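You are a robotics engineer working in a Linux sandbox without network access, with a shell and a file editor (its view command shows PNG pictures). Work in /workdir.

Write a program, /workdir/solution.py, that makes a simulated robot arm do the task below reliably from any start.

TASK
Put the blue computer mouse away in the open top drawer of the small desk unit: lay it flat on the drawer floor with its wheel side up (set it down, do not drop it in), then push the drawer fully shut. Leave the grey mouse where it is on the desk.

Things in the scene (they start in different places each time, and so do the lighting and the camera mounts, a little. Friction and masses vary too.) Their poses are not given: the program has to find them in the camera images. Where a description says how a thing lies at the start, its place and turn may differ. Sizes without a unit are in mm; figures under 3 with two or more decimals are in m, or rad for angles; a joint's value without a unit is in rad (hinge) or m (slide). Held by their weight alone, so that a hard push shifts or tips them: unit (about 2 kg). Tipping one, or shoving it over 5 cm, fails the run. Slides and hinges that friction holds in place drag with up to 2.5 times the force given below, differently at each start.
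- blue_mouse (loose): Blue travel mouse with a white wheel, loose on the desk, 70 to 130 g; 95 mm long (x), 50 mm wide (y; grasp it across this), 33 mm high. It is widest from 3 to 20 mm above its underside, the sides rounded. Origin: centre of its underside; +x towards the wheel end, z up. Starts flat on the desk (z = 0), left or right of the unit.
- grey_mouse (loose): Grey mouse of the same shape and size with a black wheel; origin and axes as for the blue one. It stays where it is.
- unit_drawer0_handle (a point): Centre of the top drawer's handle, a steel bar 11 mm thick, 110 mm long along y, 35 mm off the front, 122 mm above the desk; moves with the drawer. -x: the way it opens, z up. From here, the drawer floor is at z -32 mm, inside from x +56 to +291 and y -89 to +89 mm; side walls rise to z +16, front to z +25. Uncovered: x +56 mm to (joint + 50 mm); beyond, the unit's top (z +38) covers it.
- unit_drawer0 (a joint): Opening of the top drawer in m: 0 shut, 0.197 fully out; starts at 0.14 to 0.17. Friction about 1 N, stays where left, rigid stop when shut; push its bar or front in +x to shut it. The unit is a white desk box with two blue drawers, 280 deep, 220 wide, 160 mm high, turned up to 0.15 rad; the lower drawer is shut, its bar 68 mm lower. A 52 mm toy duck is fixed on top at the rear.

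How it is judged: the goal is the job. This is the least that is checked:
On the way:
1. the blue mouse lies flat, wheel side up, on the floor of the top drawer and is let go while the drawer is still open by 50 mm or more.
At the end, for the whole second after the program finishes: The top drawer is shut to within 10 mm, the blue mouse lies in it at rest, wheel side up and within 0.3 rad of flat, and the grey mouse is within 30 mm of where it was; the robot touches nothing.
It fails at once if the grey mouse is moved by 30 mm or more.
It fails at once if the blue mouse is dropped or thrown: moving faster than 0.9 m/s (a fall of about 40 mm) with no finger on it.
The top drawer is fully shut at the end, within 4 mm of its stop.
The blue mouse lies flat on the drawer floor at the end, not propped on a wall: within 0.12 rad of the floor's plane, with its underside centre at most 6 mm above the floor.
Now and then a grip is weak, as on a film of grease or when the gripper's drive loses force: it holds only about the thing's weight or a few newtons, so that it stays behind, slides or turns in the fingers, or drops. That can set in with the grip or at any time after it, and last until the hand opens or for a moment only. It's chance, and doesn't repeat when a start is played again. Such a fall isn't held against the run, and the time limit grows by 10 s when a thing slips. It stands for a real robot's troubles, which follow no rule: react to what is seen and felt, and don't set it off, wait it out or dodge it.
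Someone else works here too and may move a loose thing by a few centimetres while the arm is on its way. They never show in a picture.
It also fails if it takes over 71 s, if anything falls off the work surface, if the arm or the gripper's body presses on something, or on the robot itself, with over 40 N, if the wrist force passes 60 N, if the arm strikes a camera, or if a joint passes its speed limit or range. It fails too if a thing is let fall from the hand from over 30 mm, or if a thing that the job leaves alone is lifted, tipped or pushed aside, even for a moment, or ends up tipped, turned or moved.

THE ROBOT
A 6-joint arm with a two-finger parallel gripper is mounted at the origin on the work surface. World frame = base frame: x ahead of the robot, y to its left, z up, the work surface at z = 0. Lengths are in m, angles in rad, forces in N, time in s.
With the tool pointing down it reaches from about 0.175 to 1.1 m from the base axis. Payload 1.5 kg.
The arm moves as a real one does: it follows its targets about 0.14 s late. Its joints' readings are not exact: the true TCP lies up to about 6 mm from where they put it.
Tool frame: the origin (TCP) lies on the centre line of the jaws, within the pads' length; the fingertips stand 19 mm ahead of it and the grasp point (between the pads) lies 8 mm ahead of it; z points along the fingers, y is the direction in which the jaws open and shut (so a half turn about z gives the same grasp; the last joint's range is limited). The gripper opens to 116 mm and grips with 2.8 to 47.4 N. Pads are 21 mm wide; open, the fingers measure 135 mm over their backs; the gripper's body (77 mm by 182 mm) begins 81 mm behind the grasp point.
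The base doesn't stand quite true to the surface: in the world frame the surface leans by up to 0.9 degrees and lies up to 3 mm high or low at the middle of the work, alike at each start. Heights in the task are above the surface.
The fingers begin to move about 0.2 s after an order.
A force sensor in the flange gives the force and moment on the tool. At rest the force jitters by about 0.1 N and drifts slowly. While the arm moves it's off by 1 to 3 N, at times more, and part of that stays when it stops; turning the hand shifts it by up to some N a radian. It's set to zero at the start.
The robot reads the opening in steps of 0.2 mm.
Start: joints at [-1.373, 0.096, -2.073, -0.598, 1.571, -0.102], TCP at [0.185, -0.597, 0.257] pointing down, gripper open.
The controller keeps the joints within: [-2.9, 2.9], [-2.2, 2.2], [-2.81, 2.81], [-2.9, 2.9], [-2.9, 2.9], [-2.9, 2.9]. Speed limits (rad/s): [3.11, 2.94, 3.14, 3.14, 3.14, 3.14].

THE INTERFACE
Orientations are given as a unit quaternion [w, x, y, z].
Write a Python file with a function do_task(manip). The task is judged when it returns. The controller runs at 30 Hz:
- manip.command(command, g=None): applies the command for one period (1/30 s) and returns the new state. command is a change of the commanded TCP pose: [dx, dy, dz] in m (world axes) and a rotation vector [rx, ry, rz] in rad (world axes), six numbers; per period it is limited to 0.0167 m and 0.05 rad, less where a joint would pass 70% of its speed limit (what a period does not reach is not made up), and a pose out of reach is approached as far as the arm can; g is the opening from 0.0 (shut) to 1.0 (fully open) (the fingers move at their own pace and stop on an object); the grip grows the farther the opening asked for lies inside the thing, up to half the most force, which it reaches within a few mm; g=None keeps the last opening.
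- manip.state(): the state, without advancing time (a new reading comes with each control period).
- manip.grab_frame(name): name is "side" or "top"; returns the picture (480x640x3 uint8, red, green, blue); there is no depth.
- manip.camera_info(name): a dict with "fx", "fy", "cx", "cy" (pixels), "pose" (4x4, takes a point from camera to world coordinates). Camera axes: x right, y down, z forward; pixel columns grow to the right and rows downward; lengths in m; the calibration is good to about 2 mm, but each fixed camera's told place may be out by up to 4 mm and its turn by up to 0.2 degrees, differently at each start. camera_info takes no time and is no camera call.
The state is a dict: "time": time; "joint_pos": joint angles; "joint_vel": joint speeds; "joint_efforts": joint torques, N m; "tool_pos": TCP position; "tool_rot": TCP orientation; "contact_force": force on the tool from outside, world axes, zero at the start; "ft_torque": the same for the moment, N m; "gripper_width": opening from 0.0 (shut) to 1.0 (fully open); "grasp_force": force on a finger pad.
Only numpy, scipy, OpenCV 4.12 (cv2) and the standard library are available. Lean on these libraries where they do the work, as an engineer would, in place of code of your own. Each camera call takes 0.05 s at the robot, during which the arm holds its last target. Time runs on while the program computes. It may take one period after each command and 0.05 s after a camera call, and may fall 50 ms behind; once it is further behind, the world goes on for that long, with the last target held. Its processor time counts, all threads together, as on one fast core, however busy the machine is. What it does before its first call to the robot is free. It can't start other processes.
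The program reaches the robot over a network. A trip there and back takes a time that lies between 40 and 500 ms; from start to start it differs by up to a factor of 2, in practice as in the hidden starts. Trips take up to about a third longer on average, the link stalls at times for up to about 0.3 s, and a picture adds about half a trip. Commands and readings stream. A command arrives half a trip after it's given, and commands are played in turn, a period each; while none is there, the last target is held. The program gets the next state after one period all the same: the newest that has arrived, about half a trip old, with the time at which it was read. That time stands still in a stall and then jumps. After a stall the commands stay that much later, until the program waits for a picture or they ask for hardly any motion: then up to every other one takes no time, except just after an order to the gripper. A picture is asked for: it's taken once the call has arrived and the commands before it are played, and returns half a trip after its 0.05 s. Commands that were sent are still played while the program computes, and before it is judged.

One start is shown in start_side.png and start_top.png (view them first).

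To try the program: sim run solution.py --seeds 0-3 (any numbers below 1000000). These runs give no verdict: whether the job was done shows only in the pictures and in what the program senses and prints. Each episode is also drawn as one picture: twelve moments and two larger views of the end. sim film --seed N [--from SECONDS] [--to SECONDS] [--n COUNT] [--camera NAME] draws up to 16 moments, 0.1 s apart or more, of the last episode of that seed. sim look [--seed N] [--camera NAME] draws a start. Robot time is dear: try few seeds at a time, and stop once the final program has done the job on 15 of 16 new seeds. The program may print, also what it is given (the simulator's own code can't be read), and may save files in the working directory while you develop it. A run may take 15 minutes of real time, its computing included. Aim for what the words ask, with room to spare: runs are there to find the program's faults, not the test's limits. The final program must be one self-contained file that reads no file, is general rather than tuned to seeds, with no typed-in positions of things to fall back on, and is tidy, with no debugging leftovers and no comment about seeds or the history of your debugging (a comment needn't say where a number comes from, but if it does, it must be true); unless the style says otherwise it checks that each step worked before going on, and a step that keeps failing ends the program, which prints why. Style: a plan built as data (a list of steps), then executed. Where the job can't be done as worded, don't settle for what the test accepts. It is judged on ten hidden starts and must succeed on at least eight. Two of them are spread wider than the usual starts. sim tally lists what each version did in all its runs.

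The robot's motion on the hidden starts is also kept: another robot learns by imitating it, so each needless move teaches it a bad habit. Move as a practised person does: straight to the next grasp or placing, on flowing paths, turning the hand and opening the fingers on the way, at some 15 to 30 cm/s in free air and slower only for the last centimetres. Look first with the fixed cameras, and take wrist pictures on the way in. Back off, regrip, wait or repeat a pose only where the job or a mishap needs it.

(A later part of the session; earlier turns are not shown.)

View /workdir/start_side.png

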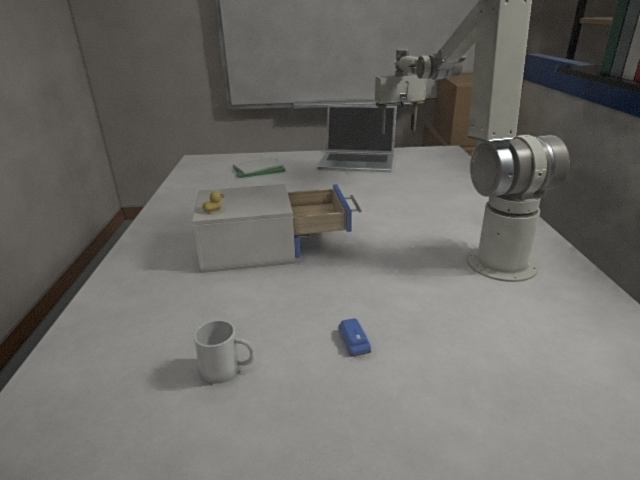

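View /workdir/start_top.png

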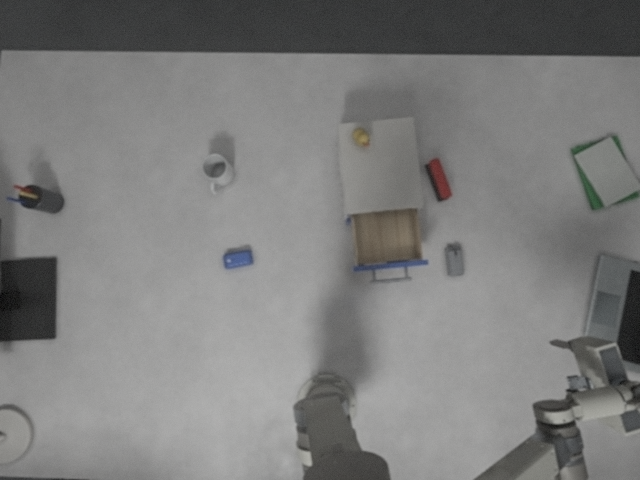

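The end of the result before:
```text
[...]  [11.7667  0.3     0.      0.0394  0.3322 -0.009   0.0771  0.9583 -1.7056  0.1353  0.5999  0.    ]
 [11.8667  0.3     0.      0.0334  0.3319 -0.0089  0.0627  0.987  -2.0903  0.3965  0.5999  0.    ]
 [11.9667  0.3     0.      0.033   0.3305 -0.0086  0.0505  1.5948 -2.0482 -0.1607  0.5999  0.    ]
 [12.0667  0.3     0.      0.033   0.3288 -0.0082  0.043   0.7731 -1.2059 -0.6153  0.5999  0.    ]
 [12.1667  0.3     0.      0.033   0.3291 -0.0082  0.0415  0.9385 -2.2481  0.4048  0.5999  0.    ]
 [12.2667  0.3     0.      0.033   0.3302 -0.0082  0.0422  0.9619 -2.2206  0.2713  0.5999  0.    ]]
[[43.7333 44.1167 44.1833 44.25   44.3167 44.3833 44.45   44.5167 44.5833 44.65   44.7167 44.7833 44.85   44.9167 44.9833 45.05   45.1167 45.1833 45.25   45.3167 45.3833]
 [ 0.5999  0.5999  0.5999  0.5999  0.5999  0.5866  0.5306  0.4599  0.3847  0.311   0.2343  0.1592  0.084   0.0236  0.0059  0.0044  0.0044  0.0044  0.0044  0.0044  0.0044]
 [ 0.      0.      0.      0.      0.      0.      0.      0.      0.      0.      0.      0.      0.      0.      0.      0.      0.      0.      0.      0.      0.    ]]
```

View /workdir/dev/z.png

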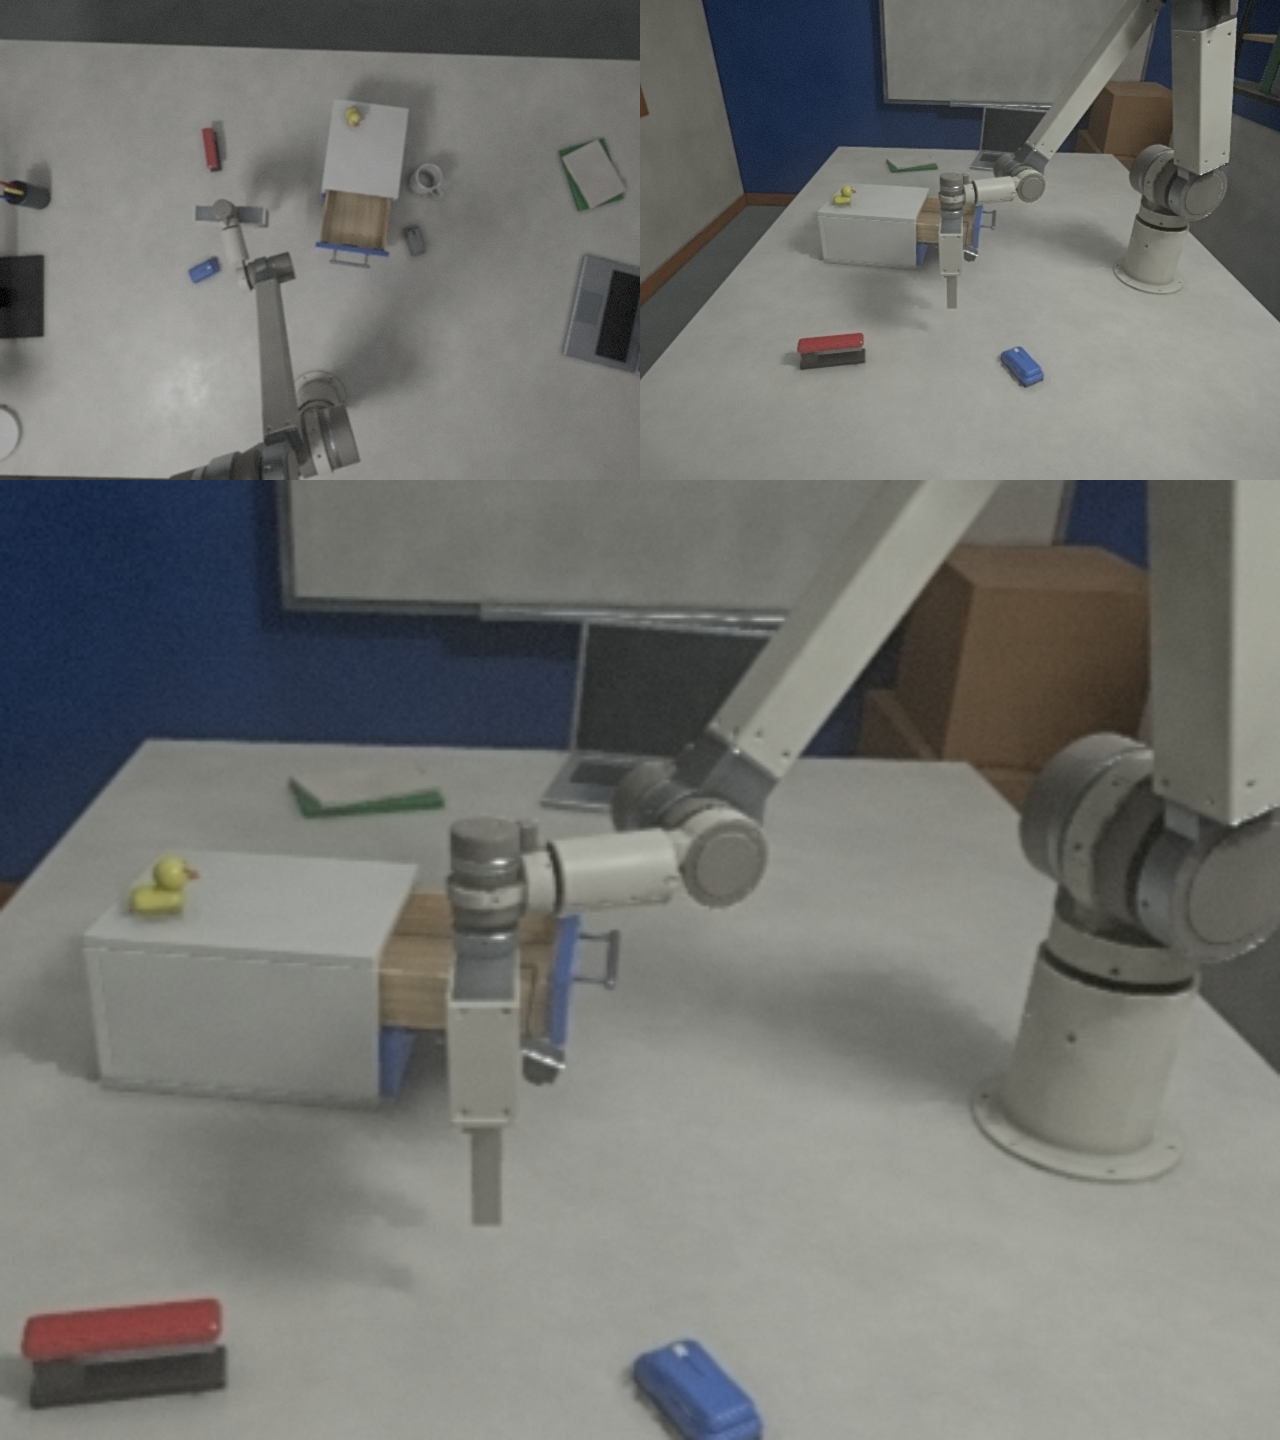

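```bash
cd /workdir; cat > solution.py <<'E'
"""Put the blue mouse into the open top drawer and push the drawer shut.

All geometry is in the desk frame (z = 0 on the surface), in m and rad. A hand pose is
(x, y, z, yaw, pitch) of the TCP: upright at pitch 0, jaws along the hand's y axis.
"""
from collections import Counter, namedtuple
from itertools import product

import cv2
import numpy as np
from scipy.interpolate import BSpline
from scipy.ndimage import map_coordinates
from scipy.optimize import least_squares
from scipy.spatial.transform import Rotation


class Setback(Exception):
    """A step did not work; the message says why."""


# ---------------------------------------------------------------- geometry

def frame(x, y, z, yaw=0.0, pitch=0.0):
    c, s, cp, sp = np.cos(yaw), np.sin(yaw), np.cos(pitch), np.sin(pitch)
    return np.array([[c * cp, -s, c * sp, x], [s * cp, c, s * sp, y], [-sp, 0, cp, z], [0, 0, 0, 1]])


def apply(transform, points):
    return np.asarray(points, float) @ transform[:3, :3].T + transform[:3, 3]


def corners(*ranges):
    return np.array(list(product(*ranges)), float)


def skin(boxes, spacing=0.014):
    """Points spread over the faces of boxes, each given as three (low, high) ranges."""
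    points = []
    for box in np.asarray(boxes):
        grid = corners(*(np.linspace(a, b, 2 + int((b - a) / spacing)) for a, b in box))
        points.append(grid[np.isclose(grid[:, :, None], box).any(axis=(1, 2))])
    return np.vstack(points)


def rounded_slab(half_x, half_y, heights, radius=0.007):
    cuts = ((0, radius), (0.3 * radius, 0.3 * radius), (radius, 0))
    return np.vstack([corners((a - half_x, half_x - a), (b - half_y, half_y - b), heights) for a, b in cuts])


def backed_off(pose, distance):
    """The pose moved back along the fingers."""
    return pose + np.r_[frame(*pose)[:3, 2] * distance, 0, 0]


def at_height(pose, z):
    return np.r_[pose[:2], z, pose[3:]]


def blocked(points, eye, transform, boxes, pad=0.004):
    """For each point, whether one of the boxes stands between it and the eye."""
    inverse = np.linalg.inv(transform)
    start = apply(inverse, points)
    ray = apply(inverse, eye) - start + 1e-9
    t = (np.asarray(boxes) + (-pad, pad) - start[:, None, :, None]) / ray[:, None, :, None]
    enter, leave = t.min(axis=3).max(axis=2), t.max(axis=3).min(axis=2)
    return ((enter < leave) & (enter > 0)).any(axis=1)


# The cell: the desk's lean and height as touched with the fingertips, and the share of that
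# height which the cameras do not see, so that it belongs to the joint readings.
DESK = np.eye(4)
DESK[:3, :3] = Rotation.from_rotvec([-0.009, -0.007, 0]).as_matrix()
DESK[2, 3] = -0.0007
TCP_READING_OFFSET = np.array([0, 0, 0.0045])

PERIOD = 1 / 30
FULL_OPENING = 0.116
TIP = 0.019                 # fingertips below the TCP
PAD_HALF = 0.0105
TIP_GAP = 0.007             # fingertips above the surface when grasping
INNER_REACH = 0.38          # transfers swing round the base at about this radius
FREE_SPEED, ACCELERATION = 0.28, 0.8
TURN_ARM = 0.25             # m of path that one rad of turning counts for
MARGIN = 0.012              # least gap planned between hand and unit

MOUSE_LENGTH, MOUSE_WIDTH = 0.095, 0.050
MOUSE_SKIN = skin([[(-0.0475, 0.0475), (-0.025, 0.025), (0, 0.03)]], 0.025)
MOUSE_BLUE = np.vstack([rounded_slab(0.045, 0.023, (0.0075, 0.015)), rounded_slab(0.036, 0.018, (0.03,))])

# The unit's frame lies on the desk, under the top drawer's handle as it stands at the start.
BAR_HEIGHT, BAR_RADIUS = 0.122, 0.0055
FLOOR, FRONT_TOP, UNIT_TOP = 0.090, 0.147, 0.160
FRONT_X, FRONT_HALF = (0.035, 0.050), 0.107
INSIDE_X, INSIDE_HALF = 0.056, 0.089

HAND_BODY = [[(-0.0385, 0.0385), (-0.091, 0.091), (0.073, 0.16)],
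             [(-0.06, -0.03), (-0.025, 0.025), (0.068, 0.11)]]
HAND_BODY_SKIN = skin(HAND_BODY)
WRIST = [[(-0.035, 0.035), (-0.035, 0.035), (0.16, 0.30)]]
WRIST_LINK = [[(-0.12, 0), (-0.035, 0.035), (-0.035, 0.035)], [(-0.4, -0.11), (-0.09, 0.06), (-0.05, 0.2)]]


def fingers(opening):
    across = np.array([opening / 2, opening / 2 + 0.0095])
    return [[(-PAD_HALF, PAD_HALF), tuple(side), (-TIP, 0.073)] for side in (across, -across[::-1])]


def hand_skin(opening):
    return np.vstack([HAND_BODY_SKIN, skin(fingers(opening))])


class Unit:
    """The desk unit with its top drawer open."""

    def __init__(self, x, y, yaw, opening):
        self.frame, self.yaw, self.opening = frame(x, y, 0, yaw), yaw, opening
        self.inverse = np.linalg.inv(self.frame)
        self.edge = edge = opening + FRONT_X[1]
        across, tray = (-FRONT_HALF, FRONT_HALF), (FRONT_X[1], edge)
        self.fronts = [[FRONT_X, across, (0.083, FRONT_TOP)], [(edge - 0.015, edge), across, (0.01, 0.08)]]
        self.boxes = np.array(self.fronts + [
            [(-BAR_RADIUS, FRONT_X[0]), (-0.055, 0.055), (BAR_HEIGHT - BAR_RADIUS, BAR_HEIGHT + BAR_RADIUS)],
            [(opening - BAR_RADIUS, edge), (-0.055, 0.055), (0.048, 0.06)],
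            [(FRONT_X[1], INSIDE_X), (-0.097, 0.097), (0.083, 0.138)],
            [tray, (INSIDE_HALF, 0.097), (0.083, 0.138)],
            [tray, (-0.097, -INSIDE_HALF), (0.083, 0.138)],
            [tray, (-0.097, 0.097), (0.08, 0.083)],
            [(edge, edge + 0.28), (-0.11, 0.11), (0, UNIT_TOP)]])

    def pose(self, x, y, z):
        return np.r_[apply(self.frame, (x, y, z)), self.yaw, 0]

    def gap(self, poses, points):
        """Least distance to the unit of points carried by the hand through the poses."""
        cloud = np.vstack([apply(self.inverse @ frame(*pose), points) for pose in poses]).T.astype(np.float32)
        limits = self.boxes.astype(np.float32)
        outside = np.maximum(limits[:, :, :1] - cloud, cloud - limits[:, :, 1:])
        return float(np.sqrt(np.square(np.maximum(outside, 0)).sum(axis=1).min()))

    def holds(self, points, slack=0.0):
        """Whether the points all lie over the drawer's floor."""
        x, y, _ = apply(self.inverse, points).T
        return bool(np.all((x > INSIDE_X - slack) & (x < INSIDE_X + 0.235) & (abs(y) < INSIDE_HALF + slack)))


# ---------------------------------------------------------------- seeing

class Camera:
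    def __init__(self, name, info):
        self.name = name
        self.pose = np.linalg.inv(DESK) @ np.asarray(info["pose"])
        self.eye = self.pose[:3, 3]
        self.focal = np.array([info["fx"], info["fy"]])
        self.centre = np.array([info["cx"], info["cy"]])

    def project(self, points):
        p = (points - self.eye) @ self.pose[:3, :3]
        return p[..., :2] / p[..., 2:] * self.focal + self.centre

    def on_plane(self, pixels, z):
        ray = np.c_[(pixels - self.centre) / self.focal, np.ones(len(pixels))] @ self.pose[:3, :3].T
        return self.eye + ray * (z - self.eye[2]) / ray[:, 2:]

    def hidden(self, points, unit, hand, opening):
        """For each point, whether the unit or the robot stands in front of it."""
        wrist = apply(frame(*hand), (0, 0, 0.25))
        link = frame(*wrist, np.arctan2(wrist[1], wrist[0]))
        return (blocked(points, self.eye, unit.frame, unit.boxes)
                | blocked(points, self.eye, frame(*hand), HAND_BODY + WRIST + fingers(opening))
                | blocked(points, self.eye, link, WRIST_LINK))


class View:
    """A picture reduced to blueness: above zero on blue things, below zero on wood."""

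    def __init__(self, camera, image, hidden=None):
        self.camera = camera
        self.hidden = hidden or (lambda points: np.zeros(len(points), bool))
        blue = image[..., 2].astype(np.float32) - image[..., 0]
        self.blue = cv2.GaussianBlur(blue - np.median(blue[160::8, ::8]), (0, 0), 0.6)

    def at_pixels(self, pixels):
        return map_coordinates(self.blue, [pixels[..., 1], pixels[..., 0]], order=1, mode="nearest")

    def at(self, points):
        return self.at_pixels(self.camera.project(points))

    def outline(self, model, transform):
        """Model points a pixel apart on the silhouette, and the outward normals in the picture."""
        pixels = self.camera.project(apply(transform, model))
        first = cv2.convexHull(pixels.astype(np.float32), returnPoints=False)[:, 0]
        second = np.roll(first, -1)
        side = pixels[second] - pixels[first]
        length = np.linalg.norm(side, axis=1)
        ends = np.cumsum(length)
        along = np.arange(0.5, ends[-1])
        k = np.searchsorted(ends, along)
        share = ((ends[k] - along) / length[k])[:, None]
        return share * model[first[k]] + (1 - share) * model[second[k]], side[k, ::-1] * (1, -1) / length[k, None]

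    def fit(self, model, place, guess, reaches=(5, 3, 2)):
        """Fit the silhouette of a convex blue model, posed by place(parameters), to the blue edges.

        Returns the parameters and the share of the unhidden outline that lies on an edge.
        """
        best = np.array(guess, float)
        for reach in reaches:
            points, normal = self.outline(model, place(best))
            shown = ~self.hidden(apply(place(best), points))
            steps = np.arange(-reach, reach + 0.1, 0.25)
            rays = self.camera.project(apply(place(best), points))[:, None] + steps[:, None] * normal[:, None]
            inner = self.at_pixels(rays - normal[:, None])
            fall = inner - self.at_pixels(rays + normal[:, None])
            peak = np.arange(len(points)), fall.argmax(axis=1)
            used = shown & (fall[peak] > 8) & (inner[peak] > 15) & (abs(steps[peak[1]]) < reach)
            if used.mean() < 0.25:
                return np.array(guess, float), 0.0
            points, normal, edge, anchor = points[used], normal[used], rays[peak][used], best

            def misses(parameters):
                off_edge = np.sum((self.camera.project(apply(place(parameters), points)) - edge) * normal, axis=1)
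                return np.r_[off_edge, (parameters - anchor) * (30, 30, 1)]

            result = least_squares(misses, best, loss="soft_l1", f_scale=0.5, x_scale=(1, 1, 30), max_nfev=6)
            best = result.x
        return best, np.sum(abs(result.fun[:-3]) < 1.2) / max(shown.sum(), 0.5 * len(shown))

    def falling_edge(self, transform, x_range, ys, z, sign):
        """The x in a frame at which blueness (sign 1) or woodenness (sign -1) falls most steeply."""
        x, y = np.meshgrid(np.arange(*x_range, 0.0005), ys, indexing="ij")
        profile = sign * self.at(apply(transform, np.dstack([x, y, np.full_like(x, z)]))).mean(axis=1)
        return x[6 + np.argmax(profile[:-12] - profile[12:]), 0]


def find_unit(view):
    """Find the drawer front from above as a blue strip with wood behind it."""
    cell = 0.004
    x, y = np.meshgrid(np.arange(0.2, 0.9, cell), np.arange(-0.5, 0.5, cell), indexing="ij")
    plan = np.clip(view.at(np.dstack([x, y, np.full_like(x, FRONT_TOP)])), -25, 35)
    u, v = np.meshgrid(np.arange(-16, 17) * cell, np.arange(-36, 37) * cell, indexing="ij")
    matches = []
    for yaw in np.linspace(-0.35, 0.35, 15):
        along, across = u * np.cos(yaw) + v * np.sin(yaw), v * np.cos(yaw) - u * np.sin(yaw)
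        template = ((abs(along) < 0.009) & (abs(across) < FRONT_HALF)).astype(np.float32)
        template[(along > 0.012) & (abs(across) < 0.095)] = -0.6
        _, score, _, (j, i) = cv2.minMaxLoc(cv2.matchTemplate(plan, template, cv2.TM_CCOEFF))
        handle = apply(frame(x[i + 16, 0], y[0, j + 36], 0, yaw), (-np.mean(FRONT_X), 0, 0))
        matches.append((score, handle[0], handle[1], yaw))
    strip = corners(FRONT_X, (-FRONT_HALF, FRONT_HALF), (FRONT_TOP,))
    (x, y, yaw), quality = view.fit(strip, lambda p: frame(p[0], p[1], 0, p[2]), max(matches)[1:], (3, 2))
    edge = view.falling_edge(frame(x, y, 0, yaw), (0.08, 0.27), np.linspace(-0.07, 0.07, 15), 0.152, -1)
    if quality < 0.4 or edge < INSIDE_X + MOUSE_LENGTH + 0.01:
        raise Setback("no open drawer is in sight")
    return Unit(x, y, yaw, edge - FRONT_X[1])


def find_mouse(view, unit, near=None):
    """The pose (x, y, z, yaw) of the blue mouse lying top up on the desk or in the drawer, or None."""
    camera = view.camera
    mask = (view.blue > 20).astype(np.uint8)
    for front in unit.fronts[:1 if camera.name == "top" else 2]:
        pixels = camera.project(apply(unit.frame, corners(*(np.array(front) + (-0.005, 0.005)))))
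        cv2.fillConvexPoly(mask, cv2.convexHull(np.round(pixels).astype(np.int32)), 0)
    found, needed = None, 0.65
    for contour in cv2.findContours(mask, cv2.RETR_EXTERNAL, cv2.CHAIN_APPROX_NONE)[0]:
        if not 100 < cv2.contourArea(contour) < 4000:
            continue
        in_drawer = unit.holds(camera.on_plane(contour.mean(axis=0), FLOOR + 0.018))
        z = FLOOR if in_drawer else 0.0
        rim = camera.on_plane(contour[:, 0], z + 0.018)[:, :2]
        (x, y), (a, b), angle = cv2.minAreaRect(rim.astype(np.float32))
        if not (0.1 < x < 0.9 and abs(y) < 0.7) or (near is not None and np.hypot(x - near[0], y - near[1]) > 0.15):
            continue
        for turn in (0, 0.4, -0.4, 0.9, -0.9, np.pi / 2):
            guess = x, y, np.radians(angle) + (np.pi / 2 if b > a else 0) + turn
            p, quality = view.fit(MOUSE_BLUE, lambda p: frame(p[0], p[1], z, p[2]), guess, (5, 4, 3, 2))
            back = apply(frame(p[0], p[1], z, p[2]), corners(np.linspace(-0.03, 0.03, 7), (-0.008, 0.008), (0.03,)))
            back = back[~view.hidden(back)]
            if quality > needed and len(back) and np.median(view.at(back)) > 20:
                found, needed = np.array([p[0], p[1], z, p[2]]), quality
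            if needed > 0.85:
                return found
    return found


# ---------------------------------------------------------------- moving

def curve(*poses, count=160):
    """A smooth path from the first pose to the last that rounds off the poses in between."""
    degree = min(2, len(poses) - 1)
    knots = np.r_[[0] * degree, np.linspace(0, 1, len(poses) - degree + 1), [1] * degree]
    return BSpline(knots, np.array(poses), degree)(np.linspace(0, 1, count))


def timed(path, speed, landing, rolling):
    """One pose per period along the path. With a landing speed the last centimetres are eased in."""
    step = np.diff(path, axis=0) * (1, 1, 1, TURN_ARM, TURN_ARM)
    length = np.linalg.norm(step, axis=1) + 1e-9
    s = np.r_[0, np.cumsum(length)]
    bend = np.linalg.norm(np.diff(step / length[:, None], axis=0), axis=1) / length[1:]
    limit = np.r_[rolling, np.minimum(speed, np.sqrt(ACCELERATION / (bend + 1e-9))), landing or 0]
    if landing:
        limit = np.minimum(limit, landing + 5 * (s[-1] - s))
    gain = 2 * ACCELERATION * s
    squared = np.minimum(np.minimum.accumulate(limit ** 2 - gain) + gain,
                         np.minimum.accumulate((limit ** 2 + gain)[::-1])[::-1] - gain)
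    v = np.sqrt(np.maximum(squared, 1e-8))
    t = np.r_[0, np.cumsum(2 * length / (v[:-1] + v[1:]))]
    ticks = np.linspace(0, t[-1], int(np.ceil(t[-1] / PERIOD)) + 1)[1:]
    return np.column_stack([np.interp(ticks, t, column) for column in path.T])


class Arm:
    """Streams poses to the robot and keeps track of the commanded one."""

    def __init__(self, manip):
        self.manip = manip
        self.state = manip.state()
        self.opening = self.width
        self.forces = [np.array(self.state["contact_force"])]
        self.target = self.measured()
        self.pose = self.as_pose(self.target, 0.0)

    @property
    def width(self):
        return self.state["gripper_width"] * FULL_OPENING

    def measured(self):
        hand = np.eye(4)
        hand[:3, :3] = Rotation.from_quat(self.state["tool_rot"], scalar_first=True).as_matrix() * (1, -1, -1)
        hand[:3, 3] = self.state["tool_pos"] - TCP_READING_OFFSET
        return np.linalg.inv(DESK) @ hand

    @staticmethod
    def as_pose(hand, near_yaw):
        yaw, pitch, _ = Rotation.from_matrix(hand[:3, :3]).as_euler("ZYX")
        return np.r_[hand[:3, 3], near_yaw + (yaw - near_yaw + np.pi) % (2 * np.pi) - np.pi, pitch]

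    def force(self, periods=8):
        return np.median(self.forces[-periods:], axis=0)

    def step(self, pose):
        target = frame(*pose)
        turn = Rotation.from_matrix(target[:3, :3] @ self.target[:3, :3].T).as_rotvec()
        change = np.r_[DESK[:3, :3] @ (target - self.target)[:3, 3], DESK[:3, :3] @ turn]
        self.state = self.manip.command(change, self.opening / FULL_OPENING)
        self.pose, self.target = np.array(pose), target
        self.forces.append(np.array(self.state["contact_force"]))

    def follow(self, path, speed=FREE_SPEED, landing=None, rolling=0.0, until=None):
        """Move along the path; returns True if the condition ended the move."""
        for pose in timed(path, speed, landing, rolling):
            self.step(pose)
            if until and until():
                return True
        return False

    def wait(self, until, seconds):
        for _ in range(round(seconds / PERIOD)):
            self.step(self.pose)
            if until():
                return True
        return False

    def pressed(self, direction, limit):
        """A condition: the hand is pushed along the direction by so much more than it is now."""
        rest = self.force()
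        return lambda: (self.force(2) - rest) @ direction > limit

    def bumped(self):
        return np.linalg.norm(self.forces[-1] - self.force(30)) > 9

    def ease_off(self):
        """Take back at once the motion that was commanded beyond a contact."""
        self.step(np.r_[self.measured()[:3, 3], self.pose[3:]])

    def resync(self):
        """Come to rest and take over the measured pose, in case the arm could not follow."""
        trail = []

        def still():
            trail.append((self.state["time"], self.measured()[:3, 3]))
            (then, before), (now, here) = trail[max(0, len(trail) - 5)], trail[-1]
            return now - then > 0.1 and np.linalg.norm(here - before) < 0.001

        self.wait(still, 1.5)
        if np.linalg.norm(self.measured()[:3, 3] - self.pose[:3]) > 0.004:
            self.target = self.measured()
            self.pose = self.as_pose(self.target, self.pose[3])


# ---------------------------------------------------------------- the job

Grasp = namedtuple("Grasp", "pose opening width hold direct")
UP = np.array([0, 0, 1.0])


class Job:
    def __init__(self, manip):
        self.manip = manip
        self.arm = Arm(manip)
        self.cameras = {name: Camera(name, manip.camera_info(name)) for name in ("top", "side")}
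        self.unit = None
        self.mouse = None       # x, y, z, yaw where it was last seen or lost
        self.grasp = None
        self.hold = None        # the mouse's frame in the hand's
        self.doubt = 0.0        # how much lower than reckoned the held mouse may hang

    # ---- looking

    def look(self, name):
        camera, arm = self.cameras[name], self.arm
        hidden = self.unit and (lambda points: camera.hidden(points, self.unit, arm.pose, arm.width))
        return View(camera, self.manip.grab_frame(name), hidden)

    def camera_for_mouse(self, hand, share=0.95):
        """A camera that sees the mouse's place with the hand at this pose, or None."""
        points = apply(frame(*self.mouse), corners(np.linspace(-0.055, 0.055, 5), (-0.03, 0, 0.03), (0.02,)))
        for name in ("top", "side") if self.mouse[1] > self.unit.frame[1, 3] else ("top",):
            camera = self.cameras[name]
            free = ~blocked(points, camera.eye, self.unit.frame, self.unit.boxes)
            shown = ~camera.hidden(points, self.unit, hand, self.arm.opening)
            if shown.sum() >= max(share * free.sum(), 0.4 * len(points)):
                return name
        return None

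    # ---- planning

    def placing(self, hold):
        """The hand pose that lays the held mouse flat in the middle of the uncovered floor."""
        middle = self.unit.pose((INSIDE_X + self.unit.edge) / 2, 0, FLOOR)
        return Arm.as_pose(frame(*middle) @ np.linalg.inv(hold), self.unit.yaw)

    def choose_grasp(self):
        """The plainest grasp that keeps the hand clear of the unit.

        Close beside the drawer the hand leans away from it, or takes the mouse by its ends.
        Such a grasp is direct if it also serves for laying the mouse down.
        """
        mouse, unit = self.mouse, self.unit
        options = []
        for quarter, pitch, shift in product(range(-6, 7), np.linspace(-0.6, 0.6, 9), (0, -0.012, 0.012)):
            yaw, by_ends = mouse[3] + quarter * np.pi / 2, quarter % 2
            if abs(yaw - np.arctan2(mouse[1], mouse[0])) < 2.6 and not (by_ends and shift):
                turning = abs(yaw - self.arm.pose[3]) + abs(yaw - unit.yaw)
                options.append((0.1 * turning + 5 * abs(pitch) + 50 * abs(shift) + 4 * by_ends, yaw, pitch, shift, by_ends))
        openings = (0.072 if mouse[2] else 0.09, FULL_OPENING)
        skins = [hand_skin(opening) for opening in openings]
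        best = -1.0, None
        for _, yaw, pitch, shift, by_ends in sorted(options):
            height = TIP_GAP + TIP * np.cos(pitch) + PAD_HALF * abs(np.sin(pitch))
            pose = np.r_[apply(frame(*mouse[:3], yaw), (shift + 0.008 * np.sin(pitch), 0, height)), yaw, pitch]
            gap = unit.gap([backed_off(pose, d) for d in (0, 0.03, 0.06, 0.09)], skins[by_ends])
            if gap > best[0]:
                best = gap, (pose, by_ends)
            if gap >= MARGIN:
                break
        gap, (pose, by_ends) = best
        if gap < 0.003:
            raise Setback("the hand has no room to grasp the mouse")
        hold = np.linalg.inv(frame(*pose)) @ frame(*mouse[:3], pose[3] + by_ends * np.pi / 2)
        direct = bool(mouse[2]) or (
            not by_ends and unit.gap([self.placing(hold)], HAND_BODY_SKIN) >= MARGIN
            and unit.gap([backed_off(pose, d) for d in (0.04, 0.07, 0.1, 0.13)], apply(hold, MOUSE_SKIN)) >= MARGIN / 2)
        return Grasp(pose, openings[by_ends], MOUSE_LENGTH if by_ends else MOUSE_WIDTH, hold, direct)

    def clearest(self, paths, points):
        """The first of the paths that keeps the points clear of the unit, or else the clearest."""
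        best = -1.0, None
        for path in paths:
            wanted = min(2 * MARGIN, 0.9 * self.unit.gap(path[[0, -1]], points))
            gap = self.unit.gap(path[::6], points)
            if gap >= wanted:
                return path
            if gap > best[0]:
                best = gap, path
        return best[1]

    def way_to_grasp(self):
        start, goal = self.arm.pose, self.grasp.pose
        distance = np.linalg.norm((goal - start)[:2])

        def way(rise, level):
            over = backed_off(goal, rise)
            line = np.linspace(start, over, 21)[5:-5]
            nearest = line[np.argmin(np.hypot(line[:, 0], line[:, 1]))].copy()
            radius = np.hypot(*nearest[:2])
            nearest[:2] *= max(1, INNER_REACH / radius)
            nearest[2] = max(nearest[2], level)
            via = [nearest] if level or (radius < INNER_REACH and distance > 0.3) else []
            return curve(start, *via, over, backed_off(goal, 0.035), goal)

        least = np.clip(distance, 0.05, 0.13)
        ways = (way(least + more, level) for more, level in ((0, 0), (0.04, 0), (0.08, 0), (0.08, 0.24), (0.14, 0.26)))
        return self.clearest(ways, hand_skin(self.grasp.opening))

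    # ---- guarded moves

    def lost(self):
        return self.arm.width < self.grasp.width - 0.018

    def travel(self, path, **how):
        """Follow a path through free air; on a bump, go back a little and give the step up."""
        arm = self.arm
        if arm.follow(path, until=arm.bumped, **how):
            arm.ease_off()
            reached = np.argmin(np.linalg.norm(path[:, :3] - arm.pose[:3], axis=1))
            behind = path[:reached + 1][np.linalg.norm(path[:reached + 1, :3] - arm.pose[:3], axis=1) < 0.04]
            arm.follow(curve(arm.pose, behind[0] if len(behind) else path[0]))
            arm.resync()
            raise Setback("the hand bumped into something")

    def haul(self, path, **how):
        """Follow a path with the mouse in the hand."""
        arm = self.arm
        if arm.follow(path, until=lambda: self.lost() or arm.bumped(), **how):
            arm.ease_off()
            self.mouse[:2] = arm.pose[:2]
            if self.lost():
                raise Setback("the mouse slipped out of the fingers")
            arm.follow(curve(arm.pose, arm.pose + (0, 0, 0.015, 0, 0)))
            return False
        return True

    def let_go(self, room):
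        arm = self.arm
        arm.opening = min(FULL_OPENING, self.grasp.width + room)
        if not arm.wait(lambda: arm.width > arm.opening - room / 2, 2.0):
            raise Setback("the fingers do not open")

    # ---- steps: each returns None to go on, or the name of the step to go to

    def survey(self):
        view = self.look("top")
        self.unit = unit = find_unit(view)
        view.hidden = lambda points: view.camera.hidden(points, unit, self.arm.pose, self.arm.width)
        self.mouse = find_mouse(view, unit)
        if self.mouse is None:
            self.mouse = find_mouse(self.look("side"), unit)
        if self.mouse is None:
            raise Setback("the blue mouse is not in sight")

    def approach(self):
        """Fly towards the mouse and look again from the last point at which it is in sight."""
        self.grasp = self.choose_grasp()
        self.arm.opening = self.grasp.opening
        path = self.way_to_grasp()
        left = np.linalg.norm(path[:, :3] - path[-1, :3], axis=1)
        for i in np.flatnonzero((left > 0.07) & (left < left[0] - 0.08))[::-3]:
            name = self.camera_for_mouse(path[i])
            if name:
                self.travel(path[:i + 1])
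                seen = find_mouse(self.look(name), self.unit, self.mouse)
                if seen is None:
                    raise Setback("the mouse is no longer where it was")
                change = seen - self.mouse
                change[3] = (change[3] + np.pi / 2) % np.pi - np.pi / 2
                same = np.linalg.norm(change[:3]) < 0.012 and abs(change[3]) < 0.1
                self.mouse = self.mouse + change * (0.5 if same else 1)
                self.grasp = self.choose_grasp()
                print("second look", name, change.round(4), left[i].round(3))  # DEV
                return

    def take(self):
        arm, grasp = self.arm, self.grasp
        print("grasp", grasp.pose.round(3), grasp.direct, grasp.width)  # DEV
        arm.opening = grasp.opening
        self.travel(self.way_to_grasp(), landing=0.015)
        arm.opening = grasp.width - 0.025
        widths = []

        def closed():
            widths.append(arm.width)
            steady = len(widths) > 3 and widths[-4] - widths[-1] < 0.0005
            return self.lost() or (steady and arm.state["grasp_force"] > 10)

        arm.wait(closed, 1.5)
        if abs(arm.width - grasp.width) > 0.006:
            raise Setback(f"the fingers closed to {arm.width * 1000:.0f} mm, not on the mouse's sides")
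        self.hold, self.doubt = grasp.hold, 0.0
        return "carry" if grasp.direct else None

    def pull_clear(self):
        """Move a mouse that lies hard by the drawer out to where it can be grasped upright."""
        arm, unit = self.arm, self.unit
        x, y, _ = apply(unit.inverse, self.mouse[:3])
        spot = unit.pose(min(x, 0.03), np.copysign(max(abs(y) + 0.02, 0.235), y), 0)
        move = np.r_[spot[:2] - self.mouse[:2], 0, 0, 0]
        start, hop = arm.pose, np.array([0, 0, 0.012, 0, 0])
        self.haul(curve(start, start + hop, start + move + hop, start + move + hop / 8), landing=0.01)
        self.mouse[:2] = spot[:2]
        self.let_go(0.04)
        return "search"

    def carry(self):
        arm = self.arm
        start = arm.pose
        hover = self.placing(self.hold) + (0, 0, UNIT_TOP + 0.012 - FLOOR, 0, 0)
        lift = backed_off(start, 0.04)
        middle = (start + hover) / 2

        def way(more, out):
            top = backed_off(start, (hover[2] + more - start[2]) / np.cos(start[4]))
            top[:2] += out * (start - hover)[:2] / (np.linalg.norm((start - hover)[:2]) + 1e-6)
            return curve(start, lift, top, at_height(np.r_[(middle + hover)[:2] / 2, hover[2:]], hover[2] + more), hover)

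        ways = (way(*shape) for shape in ((0.005, 0), (0.02, 0), (0.02, 0.03), (0.045, 0.05), (0.07, 0.07)))
        load = np.vstack([HAND_BODY_SKIN, apply(self.hold, MOUSE_SKIN)])
        if not self.haul(self.clearest(ways, load)):
            raise Setback("the mouse bumped into something")

    def check_hold(self):
        """See from the side whether the mouse has slid or turned in the fingers."""
        view = self.look("side")
        hand = frame(*self.arm.pose)
        nominal = hand @ self.hold

        def place(p):
            return nominal @ frame(p[0], 0, p[1] + 0.014, 0, p[2]) @ frame(0, 0, -0.014)

        best, seen = 0.0, None
        for guess in [(0, 0, 0)] + list(product((0, -0.025, 0.025), (-0.008,), (0, -0.45, 0.45, -0.9, 0.9, 1.5))):
            p, quality = view.fit(MOUSE_BLUE, place, guess)
            if quality > best:
                best, seen = quality, p
            if best > 0.75:
                break
        print("hold", seen, best)  # DEV
        if best < 0.5:
            self.doubt = 0.015
        elif abs(seen[0]) > 0.012 or seen[1] < -0.007 or abs(seen[2]) > 0.1:
            self.hold, self.doubt = np.linalg.inv(hand) @ place(seen), 0.007
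        else:
            self.hold = self.hold @ frame(seen[0] / 2, 0, 0)

    def set_down(self):
        """Lower the mouse until the floor is felt, then open the fingers."""
        arm, unit = self.arm, self.unit
        goal = self.placing(self.hold)
        middle = unit.pose((INSIDE_X + unit.edge) / 2, 0, FLOOR)[:3]
        for share in np.linspace(1, 0, 6):
            pose = np.r_[goal[:4], goal[4] * share]
            load = apply(frame(*pose) @ self.hold, MOUSE_SKIN)
            pose[:3] += middle - np.r_[load.mean(axis=0)[:2], load[:, 2].min()]
            if abs(pose[4]) < 0.65 and unit.gap([pose], HAND_BODY_SKIN) >= MARGIN:
                break
        near = pose + (0, 0, 0.002 + self.doubt, 0, 0)
        creep = 0.008 if self.doubt else 0.004
        above = at_height(pose, max(arm.pose[2], near[2] + 0.03))
        touched = arm.pressed(UP, 4.0)
        if not arm.follow(curve(arm.pose, above, at_height(pose, (above[2] + near[2]) / 2), near),
                          speed=0.15, landing=creep, until=lambda: touched() or self.lost()):
            touched = arm.pressed(UP, 1.5)
            arm.follow(curve(arm.pose, pose - (0, 0, 0.008 + self.doubt, 0, 0)),
                       speed=creep, rolling=creep, until=lambda: touched() or self.lost())
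        self.mouse = np.r_[middle, unit.yaw]
        if self.lost():
            raise Setback("the mouse slipped out of the fingers")
        arm.ease_off()
        print("touch", touched(), arm.pose[2] - pose[2])  # DEV
        if arm.pose[2] > pose[2] + 0.025:
            arm.follow(curve(arm.pose, above))
            return "check hold"
        self.let_go(0.02)

    def go_to_bar(self):
        """Swing over the drawer front to the bar, and see from there how the mouse lies."""
        arm, unit = self.arm, self.unit
        start = arm.pose
        goal = unit.pose(-BAR_RADIUS - PAD_HALF - 0.016, 0, BAR_HEIGHT + TIP - 0.012)
        top = FRONT_TOP + TIP + 0.035
        self.travel(curve(start, at_height(start, top), at_height(goal + (goal - start) * 0.05, top), goal))
        seen = find_mouse(self.look("top"), unit, self.mouse)
        print("in drawer", None if seen is None else (apply(unit.inverse, seen[:3]).round(4), seen[3] - unit.yaw))  # DEV
        if seen is None or not self.stowed(seen):
            raise Setback("the mouse does not lie flat in the drawer")

    def stowed(self, mouse):
        return mouse[2] > 0 and self.unit.holds(apply(frame(*mouse), MOUSE_SKIN), slack=0.003)

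    def shut(self):
        """Push the bar until the stop is felt, then back away."""
        arm, unit = self.arm, self.unit
        back = -unit.frame[:3, 0]
        stop = unit.pose(unit.opening - BAR_RADIUS - PAD_HALF, 0, BAR_HEIGHT + TIP - 0.012)
        ahead = np.r_[-back, 0, 0]
        creep = 0.01
        felt = arm.pressed(back, 8.0)
        if not arm.follow(curve(arm.pose, stop - 0.009 * ahead), speed=0.16, landing=creep, until=felt):
            felt = arm.pressed(back, 2.5)
            arm.follow(curve(arm.pose, stop + 0.012 * ahead), speed=creep, rolling=creep, until=felt)
        arm.ease_off()
        print("stop", felt(), (arm.pose - stop) @ ahead)  # DEV
        arm.follow(curve(arm.pose, arm.pose - 0.05 * ahead))

    def check_shut(self):
        unit = self.unit
        ys = np.r_[np.linspace(0.05, 0.09, 5), -np.linspace(0.05, 0.09, 5)]
        left = unit.edge - self.look("top").falling_edge(unit.frame, (0.03, unit.edge + 0.05), ys, FRONT_TOP, 1)
        print("left", left)  # DEV
        if left > 0.004:
            raise Setback(f"the drawer is still open by {left * 1000:.0f} mm")

    def search(self):
        """With the fingers open, draw back just far enough to find the mouse again."""
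        arm = self.arm
        arm.opening = max(arm.opening, 0.072)
        if arm.width < arm.opening - 0.01 and arm.state["grasp_force"] > 1:
            arm.wait(lambda: arm.width > arm.opening - 0.01, 1.0)
        start = arm.pose
        clear = FRONT_TOP + TIP + 0.04
        raised = backed_off(start, max(0.01, clear - start[2]) / np.cos(start[4]))
        outward = np.sign(start[1] - self.cameras["top"].eye[1])
        stands = [np.r_[start[:2] + (-0.7 * d, outward * 0.7 * d), raised[2], start[3], 0] for d in (0, 0.07, 0.14, 0.21)]
        for stand in stands:
            stand[:2] *= max(1, INNER_REACH / np.hypot(*stand[:2]))
            name = self.camera_for_mouse(stand) or ("top" if stand is stands[-1] else None)
            if name:
                self.travel(curve(arm.pose, *([raised] if arm.pose[2] < clear - 0.001 else []), stand))
                seen = find_mouse(self.look(name), self.unit, self.mouse if name == "side" else None)
                if seen is not None:
                    self.mouse = seen
                    return "go to bar" if self.stowed(seen) else "approach"
        raise Setback("the blue mouse is nowhere to be seen lying flat with its wheel up")


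Step = namedtuple("Step", "name action on_setback")
PLAN = [
    Step("survey", Job.survey, "survey"),
    Step("approach", Job.approach, "search"),
    Step("take", Job.take, "search"),
    Step("pull clear", Job.pull_clear, "search"),
    Step("carry", Job.carry, "search"),
    Step("check hold", Job.check_hold, "search"),
    Step("set down", Job.set_down, "search"),
    Step("go to bar", Job.go_to_bar, "search"),
    Step("shut", Job.shut, "shut"),
    Step("check shut", Job.check_shut, "shut"),
]
RECOVERY = [Step("search", Job.search, "search")]
MOST_TRIES = 4


def do_task(manip):
    job = Job(manip)
    steps = {step.name: step for step in PLAN + RECOVERY}
    following = {step.name: after.name for step, after in zip(PLAN, PLAN[1:])}
    tries = Counter()
    name, why = PLAN[0].name, "it made no progress"
    while name:
        tries[name] += 1
        if tries[name] > MOST_TRIES:
            print(f"Giving up at '{name}': {why}.")
            return
        print(f"{job.arm.state['time']:.2f} {name}")  # DEV
        try:
            name = steps[name].action(job) or following.get(name)
        except Setback as setback:
            why = str(setback)
            print(f"'{name}' failed: {why}.")
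            name = steps[name].on_setback
    print("The blue mouse is in the drawer and the drawer is shut.")
E
cat > dev/t4.py <<'E'
import sys;sys.path.insert(0,'/workdir')
from solution import *
import solution as S,pickle,time,glob
np.set_printoptions(precision=4,suppress=True,linewidth=200)
D=[pickle.load(open('/workdir/dev/s%d.pkl'%i,'rb')) for i in range(20)]
class M:
    def __init__(s,d): s.d=d
    def state(s): return dict(time=0,gripper_width=1,contact_force=np.zeros(3),tool_pos=np.array([.185,-.5965,.2567]),tool_rot=np.array([0,.805,-.593,0]))
    def camera_info(s,n): return s.d[n+'_info']
    def grab_frame(s,n): return s.d[n]
info=dict(D[0]['top_info']);info['pose']=np.mean([d['top_info']['pose'] for d in D],0)
L=list(enumerate(D))+[(f[-7:-4],dict(D[0],top_info=info,top=cv2.imread(f)[...,::-1])) for f in sorted(glob.glob('/workdir/dev/looks/*'))]
for i,d in L:
    j=Job(M(d));t=time.process_time()
    try:
        j.survey();t1=time.process_time();j.grasp=g=j.choose_grasp();t2=time.process_time();j.arm.opening=g.opening;P=j.way_to_grasp();t3=time.process_time()
    except Setback as e: print(i,e);continue
    left=np.linalg.norm(P[:,:3]-P[-1,:3],axis=1)
    v=next(((j.camera_for_mouse(P[k]),left[k].round(3)) for k in np.flatnonzero((left>.07)&(left<left[0]-.08))[::-3] if j.camera_for_mouse(P[k])),None);t4=time.process_time()
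    ex=''
    if isinstance(i,int) and j.mouse[1]>0:
        m=find_mouse(j.look('side'),j.unit,j.mouse); ex=m-j.mouse
    if isinstance(i,int) or g.pose[4] or not g.direct or v is None or v[1]>.22:
        print(i,'o%.3f'%j.unit.opening,apply(j.unit.inverse,j.mouse[:3])[:2],g.pose[3:],g.width,g.direct,v,'gap %.3f rmin %.2f'%(j.unit.gap(P,hand_skin(g.opening)),np.hypot(P[:,0],P[:,1]).min()),np.diff([t,t1,t2,t3,t4]).round(2),ex)
E
OMP_NUM_THREADS=1 python3 dev/t4.py
```

```text
0 o0.164 [0.0576 0.3787] [-0.6018  0.    ] 0.05 True ('side', np.float64(0.115)) gap 0.031 rmin 0.39 [0.11 0.01 0.05 0.02] [-0.0068  0.      0.      0.0146]
1 o0.149 [-0.0737 -0.2598] [-2.1142  0.    ] 0.05 True ('top', np.float64(0.148)) gap 0.127 rmin 0.57 [0.08 0.01 0.02 0.02] 
2 o0.158 [ 0.0767 -0.3017] [0.3979 0.    ] 0.05 True ('top', np.float64(0.183)) gap 0.098 rmin 0.55 [0.09 0.01 0.01 0.02] 
3 o0.142 [-0.0741  0.4257] [-0.2119  0.    ] 0.05 True ('side', np.float64(0.091)) gap 0.070 rmin 0.35 [0.09 0.01 0.01 0.01] [-0.0022 -0.0015  0.      0.0074]
4 o0.158 [-0.029   0.4174] [-0.2192  0.    ] 0.05 True ('side', np.float64(0.102)) gap 0.045 rmin 0.36 [0.09 0.01 0.01 0.01] [0.0013 0.0024 0.     0.0247]
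5 o0.142 [0.0332 0.4416] [-0.5905  0.    ] 0.05 True ('side', np.float64(0.105)) gap 0.054 rmin 0.39 [0.08 0.01 0.01 0.02] [ 0.0009 -0.002   0.      0.0213]
6 o0.169 [-0.0068 -0.4378] [-0.8286  0.    ] 0.05 True ('top', np.float64(0.169)) gap 0.240 rmin 0.55 [0.09 0.01 0.01 0.02] 
7 o0.150 [-0.0055 -0.3153] [-1.6925  0.    ] 0.05 True ('top', np.float64(0.157)) gap 0.150 rmin 0.53 [0.08 0.01 0.01 0.02] 
8 o0.166 [-0.0096  0.4075] [-0.8563  0.    ] 0.05 True ('side', np.float64(0.102)) gap 0.071 rmin 0.37 [0.09 0.01 0.02 0.02] [-0.0036 -0.004   0.     -0.001 ]
9 o0.163 [-0.0011 -0.3441] [-1.1827  0.    ] 0.05 True ('top', np.float64(0.169)) gap 0.175 rmin 0.58 [0.08 0.   0.01 0.01] 
10 o0.155 [-0.0845  0.4485] [-1.068  0.   ] 0.05 True ('side', np.float64(0.096)) gap 0.053 rmin 0.36 [0.07 0.   0.01 0.01] [-0.0018  0.0042  0.      0.0171]
11 o0.144 [-0.0544  0.2822] [0.0186 0.    ] 0.05 True ('side', np.float64(0.096)) gap 0.053 rmin 0.37 [0.07 0.   0.01 0.01] [ 0.0084 -0.0036  0.      0.0426]
12 o0.152 [ 0.1184 -0.3779] [-0.6606  0.    ] 0.05 True ('top', np.float64(0.174)) gap 0.182 rmin 0.60 [0.07 0.   0.01 0.01] 
13 o0.143 [0.0619 0.391 ] [-1.6452  0.    ] 0.05 True ('side', np.float64(0.071)) gap 0.043 rmin 0.38 [0.06 0.   0.02 0.  ] [-0.0042 -0.0018  0.      0.0042]
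14 o0.158 [ 0.1042 -0.4414] [0.0996 0.    ] 0.05 True ('top', np.float64(0.182)) gap 0.244 rmin 0.62 [0.08 0.   0.01 0.01] 
15 o0.158 [0.0056 0.1758] [-1.4445  0.    ] 0.05 True ('side', np.float64(0.072)) gap 0.036 rmin 0.37 [0.06 0.   0.03 0.  ] [-0.002  -0.0023  0.      0.007 ]
16 o0.158 [ 0.127  -0.2787] [0.4264 0.    ] 0.05 True ('top', np.float64(0.198)) gap 0.083 rmin 0.61 [0.06 0.   0.01 0.01] 
17 o0.146 [-0.0492 -0.4316] [-0.6324  0.    ] 0.05 True ('top', np.float64(0.151)) gap 0.237 rmin 0.58 [0.07 0.01 0.01 0.02] 
18 o0.168 [-0.0145 -0.378 ] [0.6242 0.    ] 0.05 True ('top', np.float64(0.169)) gap 0.197 rmin 0.54 [0.06 0.   0.01 0.01] 
19 o0.148 [ 0.1449 -0.3417] [-0.9582  0.    ] 0.05 True ('top', np.float64(0.18)) gap 0.142 rmin 0.52 [0.07 0.   0.01 0.01] 
146 o0.169 [-0.0283 -0.1801] [-1.043  0.15 ] 0.05 True ('top', np.float64(0.14)) gap 0.012 rmin 0.48 [0.09 0.03 0.01 0.02] 
157 o0.150 [0.1141 0.1763] [-1.2769 -0.15  ] 0.05 True ('side', np.float64(0.088)) gap 0.022 rmin 0.42 [0.07 0.02 0.03 0.01] 
174 o0.143 [0.1037 0.1364] [-1.1751 -0.6   ] 0.095 False ('top', np.float64(0.071)) gap 0.015 rmin 0.37 [0.07 0.06 0.02 0.  ]
```

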